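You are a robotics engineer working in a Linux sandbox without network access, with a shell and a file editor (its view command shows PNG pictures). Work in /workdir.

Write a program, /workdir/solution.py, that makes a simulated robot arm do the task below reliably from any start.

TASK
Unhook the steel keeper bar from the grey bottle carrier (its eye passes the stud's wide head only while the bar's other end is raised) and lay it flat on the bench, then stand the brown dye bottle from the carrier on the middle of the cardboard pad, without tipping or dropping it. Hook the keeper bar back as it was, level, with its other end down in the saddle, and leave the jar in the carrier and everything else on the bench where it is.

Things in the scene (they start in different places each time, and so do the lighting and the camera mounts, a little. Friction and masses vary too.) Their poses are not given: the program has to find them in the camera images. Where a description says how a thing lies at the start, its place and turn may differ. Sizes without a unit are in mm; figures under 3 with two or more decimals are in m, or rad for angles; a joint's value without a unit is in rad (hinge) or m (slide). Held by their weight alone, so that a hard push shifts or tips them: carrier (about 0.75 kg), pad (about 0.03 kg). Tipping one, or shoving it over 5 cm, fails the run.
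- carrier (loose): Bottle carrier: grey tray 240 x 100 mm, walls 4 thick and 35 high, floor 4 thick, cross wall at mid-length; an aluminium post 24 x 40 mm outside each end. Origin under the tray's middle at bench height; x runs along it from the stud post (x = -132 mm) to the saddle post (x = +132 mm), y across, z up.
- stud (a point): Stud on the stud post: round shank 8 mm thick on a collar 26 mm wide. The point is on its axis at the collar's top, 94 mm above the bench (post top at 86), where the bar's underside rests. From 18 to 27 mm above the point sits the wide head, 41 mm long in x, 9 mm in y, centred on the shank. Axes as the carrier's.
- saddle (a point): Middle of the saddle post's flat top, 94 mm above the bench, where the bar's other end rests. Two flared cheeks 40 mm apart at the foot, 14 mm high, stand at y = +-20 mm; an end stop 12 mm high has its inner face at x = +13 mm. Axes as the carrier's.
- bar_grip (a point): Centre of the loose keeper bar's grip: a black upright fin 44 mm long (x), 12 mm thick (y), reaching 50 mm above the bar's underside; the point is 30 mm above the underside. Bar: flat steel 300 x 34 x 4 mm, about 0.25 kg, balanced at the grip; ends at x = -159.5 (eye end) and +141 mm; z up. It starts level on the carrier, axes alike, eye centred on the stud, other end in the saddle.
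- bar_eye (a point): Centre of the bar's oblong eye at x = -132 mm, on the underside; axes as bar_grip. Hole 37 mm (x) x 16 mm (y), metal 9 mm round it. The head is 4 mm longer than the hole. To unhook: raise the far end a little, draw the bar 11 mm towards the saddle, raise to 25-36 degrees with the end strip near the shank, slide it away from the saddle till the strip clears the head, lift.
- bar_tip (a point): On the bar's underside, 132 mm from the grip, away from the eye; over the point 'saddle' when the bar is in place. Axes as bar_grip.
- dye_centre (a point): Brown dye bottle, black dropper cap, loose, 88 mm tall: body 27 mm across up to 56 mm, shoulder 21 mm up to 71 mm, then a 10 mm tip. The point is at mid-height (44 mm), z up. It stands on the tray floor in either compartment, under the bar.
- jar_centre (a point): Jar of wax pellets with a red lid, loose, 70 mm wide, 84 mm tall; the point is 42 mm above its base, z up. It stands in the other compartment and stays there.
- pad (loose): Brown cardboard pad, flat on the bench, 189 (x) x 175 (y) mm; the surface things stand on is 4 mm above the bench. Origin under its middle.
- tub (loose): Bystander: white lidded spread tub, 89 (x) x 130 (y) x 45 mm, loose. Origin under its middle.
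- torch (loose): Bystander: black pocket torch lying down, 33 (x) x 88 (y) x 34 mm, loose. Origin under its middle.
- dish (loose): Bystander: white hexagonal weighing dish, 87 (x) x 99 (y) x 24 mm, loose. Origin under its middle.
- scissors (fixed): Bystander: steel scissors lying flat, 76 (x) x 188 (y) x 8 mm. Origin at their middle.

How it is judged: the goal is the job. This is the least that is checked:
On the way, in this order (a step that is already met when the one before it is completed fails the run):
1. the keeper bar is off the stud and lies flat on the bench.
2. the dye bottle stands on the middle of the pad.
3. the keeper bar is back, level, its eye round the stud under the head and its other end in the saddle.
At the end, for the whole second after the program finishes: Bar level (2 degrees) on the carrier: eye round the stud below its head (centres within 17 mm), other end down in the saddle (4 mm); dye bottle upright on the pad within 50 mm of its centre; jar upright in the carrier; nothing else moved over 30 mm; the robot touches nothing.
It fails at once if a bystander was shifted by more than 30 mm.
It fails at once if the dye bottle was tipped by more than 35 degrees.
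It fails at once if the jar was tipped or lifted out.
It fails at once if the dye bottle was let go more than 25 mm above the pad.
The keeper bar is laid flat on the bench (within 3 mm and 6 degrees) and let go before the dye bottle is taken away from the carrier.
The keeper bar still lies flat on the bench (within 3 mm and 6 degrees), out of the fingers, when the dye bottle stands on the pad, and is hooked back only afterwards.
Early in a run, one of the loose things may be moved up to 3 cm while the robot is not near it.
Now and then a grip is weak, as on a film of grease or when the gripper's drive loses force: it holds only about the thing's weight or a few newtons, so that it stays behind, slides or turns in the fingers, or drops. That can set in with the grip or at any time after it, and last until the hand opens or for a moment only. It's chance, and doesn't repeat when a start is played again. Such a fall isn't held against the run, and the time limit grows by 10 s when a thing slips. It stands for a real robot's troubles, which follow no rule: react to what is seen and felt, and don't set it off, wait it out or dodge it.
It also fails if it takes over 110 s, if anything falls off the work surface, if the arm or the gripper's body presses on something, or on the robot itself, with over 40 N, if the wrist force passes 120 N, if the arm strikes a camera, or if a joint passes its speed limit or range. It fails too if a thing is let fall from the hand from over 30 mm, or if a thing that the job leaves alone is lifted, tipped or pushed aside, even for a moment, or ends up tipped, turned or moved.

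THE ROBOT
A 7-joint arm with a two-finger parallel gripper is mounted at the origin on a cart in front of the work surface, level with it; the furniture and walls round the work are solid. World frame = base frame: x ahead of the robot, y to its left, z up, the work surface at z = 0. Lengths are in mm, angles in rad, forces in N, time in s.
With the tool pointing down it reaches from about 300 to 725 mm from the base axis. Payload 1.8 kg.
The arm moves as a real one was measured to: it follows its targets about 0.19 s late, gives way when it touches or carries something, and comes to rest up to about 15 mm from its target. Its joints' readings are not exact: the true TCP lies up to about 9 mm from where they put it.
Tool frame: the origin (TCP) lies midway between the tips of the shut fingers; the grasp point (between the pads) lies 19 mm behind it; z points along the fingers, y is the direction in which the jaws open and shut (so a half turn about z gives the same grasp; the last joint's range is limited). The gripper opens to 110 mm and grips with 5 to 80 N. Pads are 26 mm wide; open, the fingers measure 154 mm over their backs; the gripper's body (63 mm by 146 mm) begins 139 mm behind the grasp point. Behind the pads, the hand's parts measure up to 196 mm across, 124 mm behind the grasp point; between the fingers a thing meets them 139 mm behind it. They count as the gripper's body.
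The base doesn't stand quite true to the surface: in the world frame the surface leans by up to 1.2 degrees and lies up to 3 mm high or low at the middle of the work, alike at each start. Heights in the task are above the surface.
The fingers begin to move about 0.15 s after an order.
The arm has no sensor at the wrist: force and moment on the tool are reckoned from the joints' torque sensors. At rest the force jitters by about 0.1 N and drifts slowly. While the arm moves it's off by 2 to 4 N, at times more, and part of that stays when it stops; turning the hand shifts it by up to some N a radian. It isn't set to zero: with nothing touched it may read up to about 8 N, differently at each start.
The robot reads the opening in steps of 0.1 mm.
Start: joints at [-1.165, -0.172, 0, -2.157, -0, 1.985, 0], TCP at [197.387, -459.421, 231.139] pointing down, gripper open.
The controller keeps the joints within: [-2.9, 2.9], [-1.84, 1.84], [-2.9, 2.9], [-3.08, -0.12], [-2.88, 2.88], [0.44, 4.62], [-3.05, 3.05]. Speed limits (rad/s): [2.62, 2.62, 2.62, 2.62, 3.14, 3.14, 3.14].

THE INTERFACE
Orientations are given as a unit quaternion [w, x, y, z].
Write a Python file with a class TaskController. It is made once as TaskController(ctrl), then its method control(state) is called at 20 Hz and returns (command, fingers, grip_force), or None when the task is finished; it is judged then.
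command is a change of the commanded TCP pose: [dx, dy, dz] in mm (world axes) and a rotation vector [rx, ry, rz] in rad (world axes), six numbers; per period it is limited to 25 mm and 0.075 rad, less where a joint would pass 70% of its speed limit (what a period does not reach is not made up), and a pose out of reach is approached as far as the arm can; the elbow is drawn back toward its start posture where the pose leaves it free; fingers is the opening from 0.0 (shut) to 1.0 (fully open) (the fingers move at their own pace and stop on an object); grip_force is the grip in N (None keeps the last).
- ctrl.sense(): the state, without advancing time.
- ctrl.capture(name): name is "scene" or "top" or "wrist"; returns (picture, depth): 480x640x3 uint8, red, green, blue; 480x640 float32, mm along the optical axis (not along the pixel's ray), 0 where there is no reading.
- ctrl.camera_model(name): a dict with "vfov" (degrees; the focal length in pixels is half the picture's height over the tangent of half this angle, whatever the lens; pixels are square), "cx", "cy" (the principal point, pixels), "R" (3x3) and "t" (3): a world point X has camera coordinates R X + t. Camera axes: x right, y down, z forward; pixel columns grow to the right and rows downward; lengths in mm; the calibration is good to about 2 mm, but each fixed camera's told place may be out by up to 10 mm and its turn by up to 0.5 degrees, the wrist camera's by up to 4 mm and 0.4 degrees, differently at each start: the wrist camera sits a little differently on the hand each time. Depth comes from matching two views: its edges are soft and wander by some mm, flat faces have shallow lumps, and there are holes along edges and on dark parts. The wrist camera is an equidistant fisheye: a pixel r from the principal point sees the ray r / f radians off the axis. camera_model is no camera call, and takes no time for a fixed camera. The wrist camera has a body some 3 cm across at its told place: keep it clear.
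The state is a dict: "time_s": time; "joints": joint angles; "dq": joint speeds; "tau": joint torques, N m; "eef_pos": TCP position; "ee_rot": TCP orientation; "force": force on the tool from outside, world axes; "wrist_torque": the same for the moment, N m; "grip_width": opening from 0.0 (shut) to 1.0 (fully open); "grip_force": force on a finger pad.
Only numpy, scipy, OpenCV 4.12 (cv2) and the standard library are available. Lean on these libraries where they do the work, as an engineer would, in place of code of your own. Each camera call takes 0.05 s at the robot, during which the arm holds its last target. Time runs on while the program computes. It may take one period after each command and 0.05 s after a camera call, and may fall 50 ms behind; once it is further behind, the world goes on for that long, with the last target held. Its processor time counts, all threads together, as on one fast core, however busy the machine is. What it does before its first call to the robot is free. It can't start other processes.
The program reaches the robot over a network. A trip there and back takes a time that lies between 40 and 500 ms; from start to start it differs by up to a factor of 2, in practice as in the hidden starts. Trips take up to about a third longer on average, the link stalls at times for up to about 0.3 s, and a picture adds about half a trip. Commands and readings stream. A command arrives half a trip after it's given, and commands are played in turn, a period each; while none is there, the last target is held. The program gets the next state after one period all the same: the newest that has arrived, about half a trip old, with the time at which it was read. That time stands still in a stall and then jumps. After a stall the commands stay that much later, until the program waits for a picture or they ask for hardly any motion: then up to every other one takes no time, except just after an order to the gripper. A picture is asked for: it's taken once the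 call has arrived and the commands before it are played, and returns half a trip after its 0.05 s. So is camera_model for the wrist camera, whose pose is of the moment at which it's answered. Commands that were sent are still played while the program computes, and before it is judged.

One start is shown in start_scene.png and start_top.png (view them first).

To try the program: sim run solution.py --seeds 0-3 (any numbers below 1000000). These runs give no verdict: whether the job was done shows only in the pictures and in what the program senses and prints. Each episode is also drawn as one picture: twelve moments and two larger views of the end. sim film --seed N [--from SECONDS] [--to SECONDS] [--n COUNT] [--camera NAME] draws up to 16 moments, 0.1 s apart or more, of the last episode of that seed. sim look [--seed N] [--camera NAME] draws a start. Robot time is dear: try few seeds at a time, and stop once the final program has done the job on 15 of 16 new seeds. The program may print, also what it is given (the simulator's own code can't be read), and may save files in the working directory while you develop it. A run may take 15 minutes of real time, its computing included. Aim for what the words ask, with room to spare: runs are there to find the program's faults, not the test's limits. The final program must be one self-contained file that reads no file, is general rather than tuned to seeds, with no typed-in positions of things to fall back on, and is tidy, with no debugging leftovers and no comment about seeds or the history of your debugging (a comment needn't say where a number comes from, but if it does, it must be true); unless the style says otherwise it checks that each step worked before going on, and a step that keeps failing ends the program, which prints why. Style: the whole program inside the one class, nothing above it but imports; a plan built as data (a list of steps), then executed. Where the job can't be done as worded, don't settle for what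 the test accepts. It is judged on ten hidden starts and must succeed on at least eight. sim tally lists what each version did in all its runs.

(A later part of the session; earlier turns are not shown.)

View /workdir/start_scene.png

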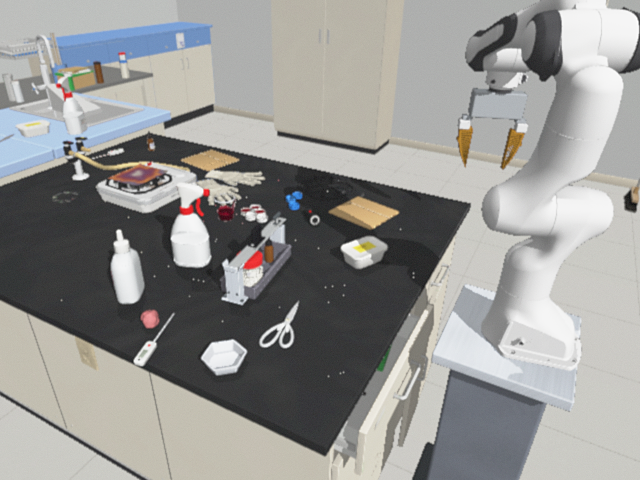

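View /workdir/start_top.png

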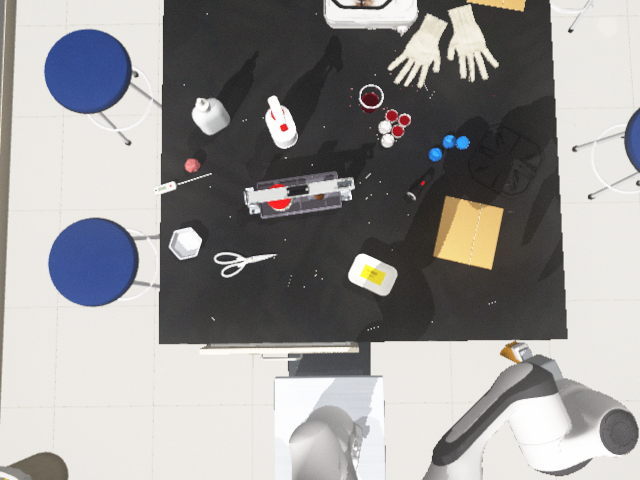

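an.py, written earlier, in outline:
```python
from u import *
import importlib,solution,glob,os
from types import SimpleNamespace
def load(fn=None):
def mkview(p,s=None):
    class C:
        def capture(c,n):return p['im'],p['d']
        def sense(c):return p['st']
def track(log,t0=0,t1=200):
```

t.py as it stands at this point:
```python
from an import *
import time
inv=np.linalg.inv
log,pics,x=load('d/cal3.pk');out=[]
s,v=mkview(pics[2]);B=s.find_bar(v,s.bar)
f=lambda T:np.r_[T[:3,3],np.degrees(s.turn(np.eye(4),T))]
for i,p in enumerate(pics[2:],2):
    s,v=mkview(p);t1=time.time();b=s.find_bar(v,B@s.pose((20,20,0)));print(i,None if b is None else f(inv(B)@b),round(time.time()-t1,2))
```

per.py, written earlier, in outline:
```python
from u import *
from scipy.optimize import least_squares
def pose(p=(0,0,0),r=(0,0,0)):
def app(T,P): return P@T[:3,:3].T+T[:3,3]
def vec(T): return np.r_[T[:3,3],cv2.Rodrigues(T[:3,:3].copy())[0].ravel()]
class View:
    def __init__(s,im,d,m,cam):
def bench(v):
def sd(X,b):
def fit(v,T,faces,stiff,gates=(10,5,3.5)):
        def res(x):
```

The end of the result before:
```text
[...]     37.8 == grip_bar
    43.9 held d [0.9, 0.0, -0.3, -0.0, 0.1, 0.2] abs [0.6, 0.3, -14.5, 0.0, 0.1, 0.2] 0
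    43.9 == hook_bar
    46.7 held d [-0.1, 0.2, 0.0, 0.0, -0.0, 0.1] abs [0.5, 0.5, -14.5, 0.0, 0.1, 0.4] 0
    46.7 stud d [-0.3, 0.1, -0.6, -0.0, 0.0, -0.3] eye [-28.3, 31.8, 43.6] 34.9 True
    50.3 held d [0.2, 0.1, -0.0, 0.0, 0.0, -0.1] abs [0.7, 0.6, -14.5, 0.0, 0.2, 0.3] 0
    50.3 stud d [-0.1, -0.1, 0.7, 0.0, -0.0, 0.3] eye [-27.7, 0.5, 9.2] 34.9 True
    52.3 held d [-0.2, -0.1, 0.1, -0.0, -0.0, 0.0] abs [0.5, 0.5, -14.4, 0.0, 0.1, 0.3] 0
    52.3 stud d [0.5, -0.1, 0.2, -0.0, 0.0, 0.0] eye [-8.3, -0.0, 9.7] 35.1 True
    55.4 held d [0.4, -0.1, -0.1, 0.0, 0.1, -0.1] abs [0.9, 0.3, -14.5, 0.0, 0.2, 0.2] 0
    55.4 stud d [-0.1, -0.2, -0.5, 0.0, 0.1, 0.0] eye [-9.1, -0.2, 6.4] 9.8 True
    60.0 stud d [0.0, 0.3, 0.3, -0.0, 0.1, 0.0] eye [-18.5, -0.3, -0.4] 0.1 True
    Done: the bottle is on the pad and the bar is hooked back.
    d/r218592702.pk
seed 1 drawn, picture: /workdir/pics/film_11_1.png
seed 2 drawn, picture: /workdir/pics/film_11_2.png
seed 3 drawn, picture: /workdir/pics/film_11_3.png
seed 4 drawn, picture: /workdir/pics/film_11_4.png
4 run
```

```bash
cd /workdir; cat > t.py <<'E'
from an import *
for fn,a,b in (('d/r218619224.pk',39.9,42),('d/r218619224.pk',46.2,48.2),('d/r218068648.pk',5.1,6.6),('d/r218344743.pk',44.3,45)):
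    log,pics,x=load(fn);print(fn)
    print(' | '.join('%.2f w%.1f F%.1f z%.0f'%(l['st']['time_s'],l['st']['grip_width']*110,l['st']['grip_force'],l['st']['eef_pos'][2]) for l in log if a<l['st']['time_s']<b))
E
python3 t.py
```

View /workdir/pics/film_11_1.png

```text
d/r218619224.pk
39.98 w37.0 F0.0 z21 | 40.04 w20.2 F0.0 z21 | 40.11 w9.7 F60.0 z21 | 40.14 w9.7 F60.0 z21 | 40.20 w9.7 F60.0 z21 | 40.26 w10.1 F32.2 z21 | 40.30 w10.7 F24.7 z21 | 40.36 w10.7 F23.5 z21 | 40.81 w10.7 F23.4 z21 | 40.92 w10.7 F23.4 z21 | 40.95 w10.7 F23.4 z21 | 41.02 w10.7 F23.4 z21 | 41.08 w10.7 F23.4 z21 | 41.10 w10.7 F23.4 z21 | 41.15 w10.7 F23.4 z21 | 41.22 w10.7 F23.4 z21 | 41.26 w10.7 F23.4 z21 | 41.32 w10.7 F23.4 z22 | 41.37 w10.6 F23.4 z24 | 41.41 w10.5 F23.4 z28 | 41.47 w10.0 F23.4 z34 | 41.52 w9.4 F23.3 z42 | 41.58 w7.2 F23.2 z51 | 41.61 w3.7 F0.0 z56 | 41.67 w1.0 F0.0 z67 | 41.73 w0.4 F0.0 z78 | 41.75 w0.4 F0.0 z82 | 41.79 w0.4 F0.0 z90 | 41.87 w0.4 F0.0 z104 | 41.92 w0.4 F0.0 z113 | 41.97 w0.4 F0.0 z121
d/r218619224.pk
46.25 w40.0 F0.0 z20 | 46.30 w35.2 F0.0 z20 | 46.34 w23.1 F0.0 z20 | 46.39 w9.4 F60.8 z20 | 46.45 w9.3 F60.0 z20 | 46.50 w9.3 F60.0 z20 | 46.55 w9.3 F60.0 z20 | 46.61 w11.0 F19.2 z20 | 46.65 w11.1 F16.6 z20 | 47.06 w11.1 F16.0 z20 | 47.20 w11.1 F16.0 z20 | 47.23 w11.1 F16.0 z20 | 47.30 w11.1 F16.0 z20 | 47.34 w11.1 F16.0 z20 | 47.38 w11.1 F16.0 z20 | 47.44 w11.1 F16.0 z20 | 47.48 w11.1 F16.0 z20 | 47.54 w11.1 F16.0 z21 | 47.57 w11.1 F16.0 z21 | 47.65 w11.0 F16.0 z26 | 47.69 w10.8 F16.0 z30 | 47.73 w10.6 F16.0 z34 | 47.80 w9.5 F16.0 z45 | 47.82 w9.1 F16.0 z48 | 47.89 w2.6 F0.0 z61 | 47.94 w0.9 F0.0 z70 | 47.99 w0.4 F0.0 z79 | 48.02 w0.4 F0.0 z85 | 48.09 w0.4 F0.0 z97 | 48.13 w0.4 F0.0 z105 | 48.17 w0.4 F0.0 z112
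d/r218068648.pk
5.12 w40.0 F0.0 z117 | 5.17 w40.0 F0.0 z119 | 5.20 w38.4 F0.0 z120 | 5.27 w20.2 F0.0 z120 | 5.32 w9.6 F60.0 z120 | 5.38 w9.6 F60.0 z120 | 5.42 w9.6 F60.0 z120 | 5.45 w9.6 F60.0 z120 | 5.52 w9.6 F60.0 z120 | 5.56 w9.6 F60.0 z120 | 5.92 w10.8 F17.3 z120 | 6.12 w10.8 F17.3 z120 | 6.16 w10.8 F17.3 z120 | 6.22 w10.8 F17.3 z120 | 6.28 w8.9 F60.0 z120 | 6.32 w8.9 F60.0 z120 | 6.36 w8.9 F60.0 z120 | 6.42 w8.9 F60.0 z120 | 6.47 w8.9 F60.0 z120 | 6.53 w8.9 F60.0 z121 | 6.58 w8.9 F60.0 z122
d/r218344743.pk
44.55 w9.7 F60.0 z237 | 44.73 w9.7 F60.0 z238 | 44.77 w9.7 F60.0 z238 | 44.84 w10.5 F24.7 z238 | 44.89 w9.3 F58.8 z238 | 44.92 w9.0 F60.0 z238 | 44.98 w9.0 F60.0 z238
```

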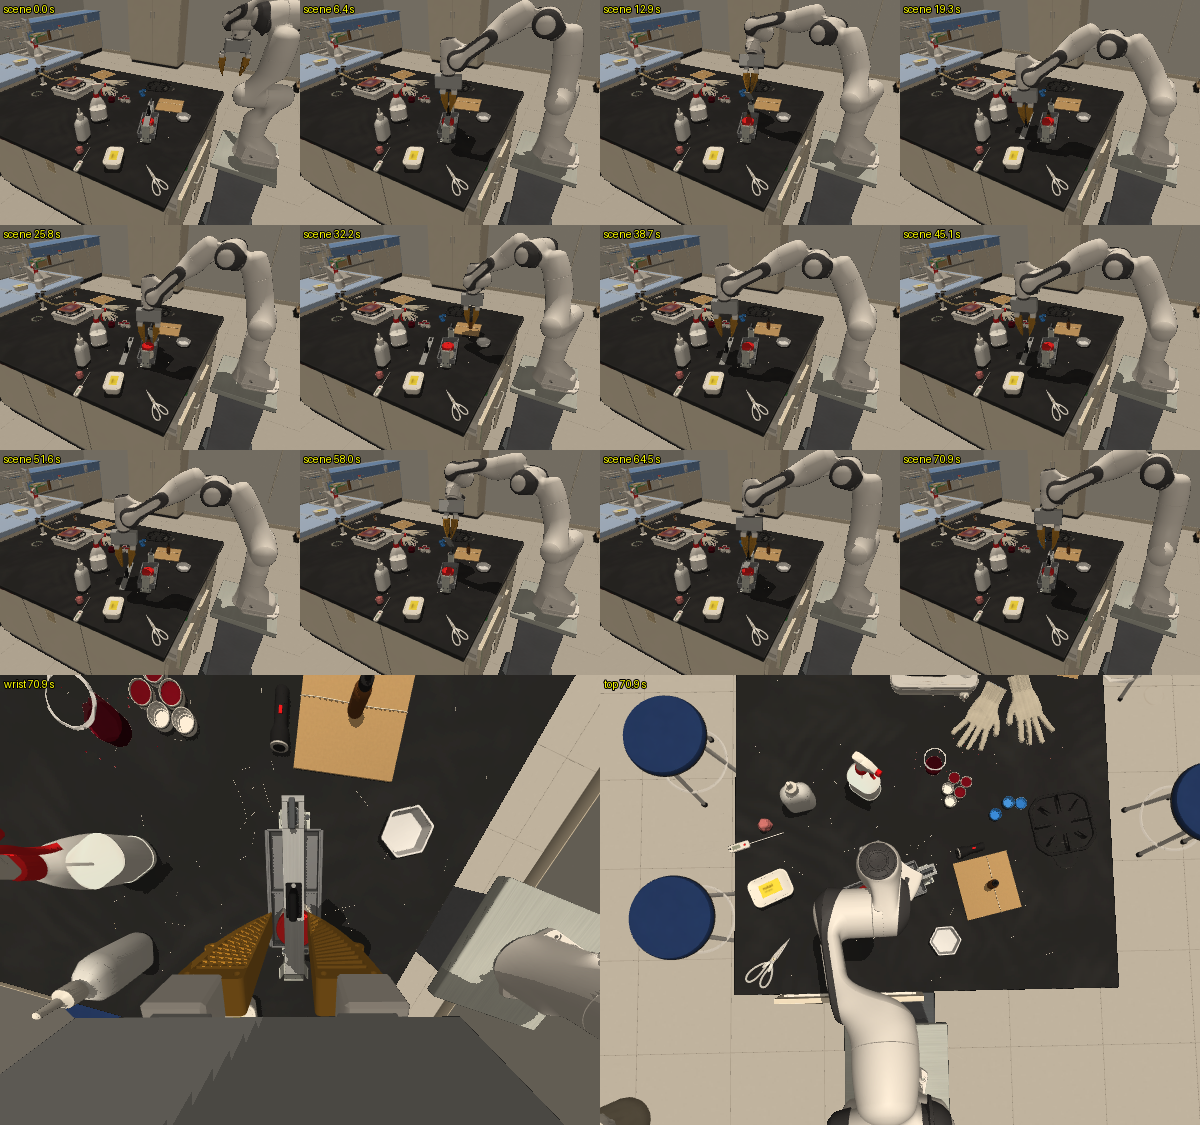

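```bash
cd /workdir; cat > t.py <<'E'
from an import *
inv=np.linalg.inv;out=[];M0=pickle.load(open('d/cal.pk','rb'))[0][5];fing={}
runs={0:'d/r218344743.pk',1:'d/r218619224.pk',2:'d/r218590300.pk',3:'d/r218584012.pk',4:'d/r218592702.pk'}
for k,fn in runs.items():
    log,pics,x=load(fn)
    s,v=mkview(dict(pics[1],name='wrist',mount=M0)) if 0 else (None,None)
    p=pics[1];W=cloud(p['d'],dict(vfov=65.70646984690485,cx=p['centre'][0],cy=p['centre'][1],R=inv(M0)[:3,:3],t=inv(M0)[:3,3]));ok=p['d']>0;X,Y,Z=W[ok].T;hsv=cv2.cvtColor(p['im'],cv2.COLOR_RGB2HSV)[ok]
    front=(Z>-70)&(Z<-35)&(abs(Y)>60)&(abs(Y)<66)&(X>4)&(X<18)
    body=(Z<-120)&(abs(Y)<30)
    A=np.c_[X[body],np.ones(body.sum())]
    amber=(hsv[:,1]>120)&(hsv[:,0]>8)&(hsv[:,0]<30);
    am=(cv2.cvtColor(p['im'],cv2.COLOR_RGB2HSV)[...,1]>150);am[:240]=0;am[:,:200]=0;am[:,440:]=0;rr=np.nonzero(am)[0]
    print(k,'y',p['mount'][1,3]-M0[1,3],'front',np.median(X[front]).round(2),'tiprow',np.sort(rr)[:12].mean().round(2),'body',np.percentile(X[body],[5,50,95]),np.percentile(Z[body],[5,50,95]))
    for i,p in enumerate(pics):
        if p['name']!='wrist' or p['carrier'] is None and i!=2:continue
        s,v=mkview(p)
        if i==2: s.carrier=pics[3]['carrier']
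        if p['held'] is not None: s.bar=s.hand@s.held
        st=(inv(s.hand)@s.carrier@s.pose(s.STUD))[:3,3]
        if not(abs(st[1])<45 and 60<st[0]<175) or p['tag'][:2]=='pi':continue
        c0=s.carrier;r=s.find_carrier(v)
        if r: out.append((k,p['st']['joints'],p['st']['tau'],inv(v.pose)@s.carrier,p['mount'][1,3]-M0[1,3],M0,i))
        if p['tag']=='unhook_bar' and s.height(s.bar)>200:print('   FREE',r,(inv(c0@s.pose(s.STUD))@s.carrier@s.pose(s.STUD))[:3,3])
pickle.dump(out,open('d/calc.pk','wb'))
E
OMP_NUM_THREADS=1 python3 t.py
cat > cal4.py <<'E'
from per import *
D=pickle.load(open('d/calc.pk','rb'));dy={d[0]:d[4] for d in D}
D=[d[:6]+(d[0],) for d in D]+[d+(d[0],) for d in pickle.load(open('d/cal.pk','rb'))[1:7]+pickle.load(open('d/cal.pk','rb'))[8:]]+[d+(3,) for i,d in enumerate(pickle.load(open('d/calb.pk','rb'))) if i in (5,6,7,8,9,18,19,20,21)]
seeds=sorted({d[0] for d in D});S=pose((-132,0,94))
def FK(q):
    p,R,_=fk(q);T=np.eye(4);T[:3,:3]=R;T[:3,3]=p;return T
ref={k:next(FK(d[1])@d[5]@d[3]@S for d in D if d[0]==k) for k in seeds}
def res(x,pr=True):
    o=[]
    for k,q,tau,C,B,M,_ in D:
        y=x[10+12*seeds.index(k):][:12]
        T=FK(q+x[:7])@pose(y[:3]+x[7:10]+[0,dy[k],0],y[3:6])@M@C@S
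        o.append(vec(inv(ref[k]@pose(y[6:9],y[9:]))@T)*[2,3,3,600,600,200])
    if not pr:return np.array(o)/[2,3,3,10,10,3.5]
    o+=[x[:7]/.02,x[7:10]/[3,.3,3]]+[x[10+12*i:][:6]/[2,.3,2,.004,.004,.004] for i in range(len(seeds))]
    return np.concatenate(o)
r=least_squares(res,np.zeros(10+12*len(seeds)),x_scale='jac',loss='soft_l1',max_nfev=30);print(r.cost,r.x[:7]*57.3,r.x[7:10]);print(r.x[10:].reshape(-1,12)[:,:6]*[1,1,1,57,57,57]);e=res(r.x,False);print(e.std(0))
for d,x in list(zip(D,e))[:45]:print(d[0],x,d[1][[0,2,4]])
E
OMP_NUM_THREADS=1 python3 cal4.py
```

```text
0 y -0.0031896288339616774 front 9.92 tiprow 266.5 body [21.59 22.73 23.71] [-176.27 -170.54 -164.66]
   FREE True [-0.87  0.21  0.45]
1 y -0.005508046150270118 front 10.33 tiprow 264.75 body [21.91 23.03 23.98] [-176.43 -170.29 -163.91]
   FREE True [-0.21  0.55  0.13]
2 y 0.0043343805645257305 front 8.46 tiprow 266.17 body [20.32 21.45 22.41] [-175.16 -168.98 -162.51]
   FREE True [-0.88  0.41  0.23]
3 y 0.0019391456603514712 front 11.67 tiprow 262.67 body [23.76 24.89 25.82] [-177.98 -171.68 -165.08]
   FREE True [-0.35  0.45  0.21]
4 y -0.007773806082177259 front 12.43 tiprow 261.25 body [24.46 25.46 26.4 ] [-177.94 -170.12 -160.84]
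   FREE True [-0.38  0.03  0.17]
92.10608710618757 [-0.    0.25 -0.17 -0.11  1.32 -0.36 -0.59] [2.18 0.25 4.55]
[[ 1.47  0.    2.54 -0.41 -0.07  0.01]
 [ 0.83 -0.01  0.5  -0.16  0.04  0.04]
 [ 1.99  0.    0.09  0.05 -0.07 -0.19]
 [-2.71  0.24  0.37 -0.3   0.1   0.01]
 [-1.11  0.   -1.95 -0.08  0.01  0.07]]
[0.49 0.32 0.35 0.03 0.05 0.14]
0 [-0.82  0.03  0.2   0.03  0.05 -0.38] [-0.48  0.44 -0.1 ]
0 [ 0.45  0.   -0.39  0.01  0.02  0.12] [-0.23  0.21 -0.08]
0 [-0.2   0.14 -0.19  0.01 -0.03 -0.06] [-0.24  0.14  0.17]
0 [ 0.38 -0.19 -0.19  0.01 -0.01 -0.01] [-0.38  0.01  0.69]
0 [-0.3   0.04  0.23  0.01 -0.06 -0.08] [-0.43  0.01  0.66]
0 [-0.39  0.01  0.09 -0.02 -0.17 -0.2 ] [-0.14 -0.28  0.66]
0 [-0.54  0.12  0.13  0.01 -0.04 -0.03] [-0.36 -0.06  0.69]
0 [ 1.11  0.1   0.25  0.02 -0.05 -0.12] [-0.1  -0.32  0.65]
0 [-0.76 -0.04 -0.87  0.01  0.01 -0.02] [-0.34 -0.07  0.69]
0 [ 0.64 -0.33 -0.2  -0.02  0.03 -0.02] [-0.18  0.07  0.19]
0 [ 0.24 -0.2   0.66 -0.01  0.02  0.14] [-0.07  0.03 -0.01]
1 [-0.93  0.15 -0.08  0.01  0.06 -0.04] [-0.45  0.47 -0.04]
1 [ 0.58 -0.11 -0.15  0.01  0.02 -0.04] [-0.19  0.24 -0.05]
1 [-0.45 -0.2  -0.07 -0.03 -0.01  0.08] [-0.18  0.14  0.15]
1 [-0.14 -0.08  0.01 -0.03 -0.06 -0.07] [-0.36  0.09  0.44]
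1 [-0.35  0.25  0.01 -0.01 -0.03 -0.19] [-0.43  0.14  0.41]
1 [ 0.6  -0.66 -0.16 -0.03 -0.04  0.38] [-0.34  0.07  0.44]
1 [-0.86  0.13 -0.06 -0.01 -0.05 -0.05] [-0.42  0.13  0.41]
1 [-0.12  0.19  0.24 -0.02 -0.05 -0.08] [-0.43  0.16  0.41]
1 [-0.14 -0.05 -0.1  -0.02  0.07  0.12] [-0.19  0.15  0.16]
1 [-0.04 -0.   -0.07  0.02  0.03  0.08] [-0.02  0.06 -0.01]
2 [ 0.13 -0.12 -0.04  0.02 -0.04 -0.3 ] [-0.61  0.53  0.03]
2 [-0.1   0.1  -0.1  -0.02  0.01  0.16] [-0.31  0.27 -0.02]
2 [ 0.09 -0.13 -0.07 -0.01 -0.01  0.  ] [-0.24  0.12  0.22]
2 [ 0.17  0.09  0.03 -0.   -0.07  0.14] [-0.32 -0.11  0.67]
2 [-0.57  0.13  0.31  0.03  0.04 -0.12] [-0.4  -0.09  0.63]
2 [ 0.45 -0.17 -0.55  0.03  0.04 -0.2 ] [-0.1  -0.37  0.57]
2 [-0.21  0.06 -0.09 -0.   -0.01  0.1 ] [-0.31 -0.16  0.65]
2 [-0.08  0.09  0.2  -0.01  0.02  0.08] [-0.33 -0.1   0.66]
2 [ 0.29 -0.21  0.06 -0.03 -0.   -0.04] [-0.2   0.08  0.22]
2 [-0.24  0.12  0.09 -0.    0.02  0.09] [-0.09  0.04 -0.  ]
3 [ 0.37  0.08 -0.93  0.   -0.04 -0.2 ] [-0.59  0.47  0.02]
3 [ 1.19  0.06 -1.02  0.01  0.    0.14] [-0.3   0.24 -0.01]
3 [ 0.15 -0.01 -0.38  0.01 -0.    0.06] [-0.26  0.11  0.21]
3 [-0.24  0.1   0.17  0.02 -0.   -0.01] [-0.42 -0.01  0.53]
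3 [-0.63  0.46  0.25  0.03  0.02 -0.1 ] [-0.52  0.05  0.5 ]
3 [ 0.12 -0.25 -0.05  0.01 -0.03  0.47] [-0.43 -0.03  0.52]
3 [-0.94  0.31  0.07  0.04  0.   -0.1 ] [-0.51  0.05  0.5 ]
3 [-0.08  0.34 -0.05  0.04  0.   -0.  ] [-0.52  0.08  0.51]
3 [ 0.31  0.09 -0.46  0.01  0.    0.1 ] [-0.29  0.14  0.2 ]
3 [ 1.08  0.24 -0.61  0.03  0.03  0.03] [-0.12  0.06  0.  ]
4 [-0.82  0.1  -0.05  0.03 -0.    0.07] [-0.22  0.49 -0.12]
4 [-0.01  0.02 -0.09  0.01  0.    0.3 ] [ 0.04  0.23 -0.09]
4 [-0.15 -0.08 -0.14 -0.01 -0.01  0.1 ] [0.04 0.16 0.16]
4 [ 0.08  0.16 -0.01 -0.01 -0.02 -0.07] [-0.04  0.    0.77]
```

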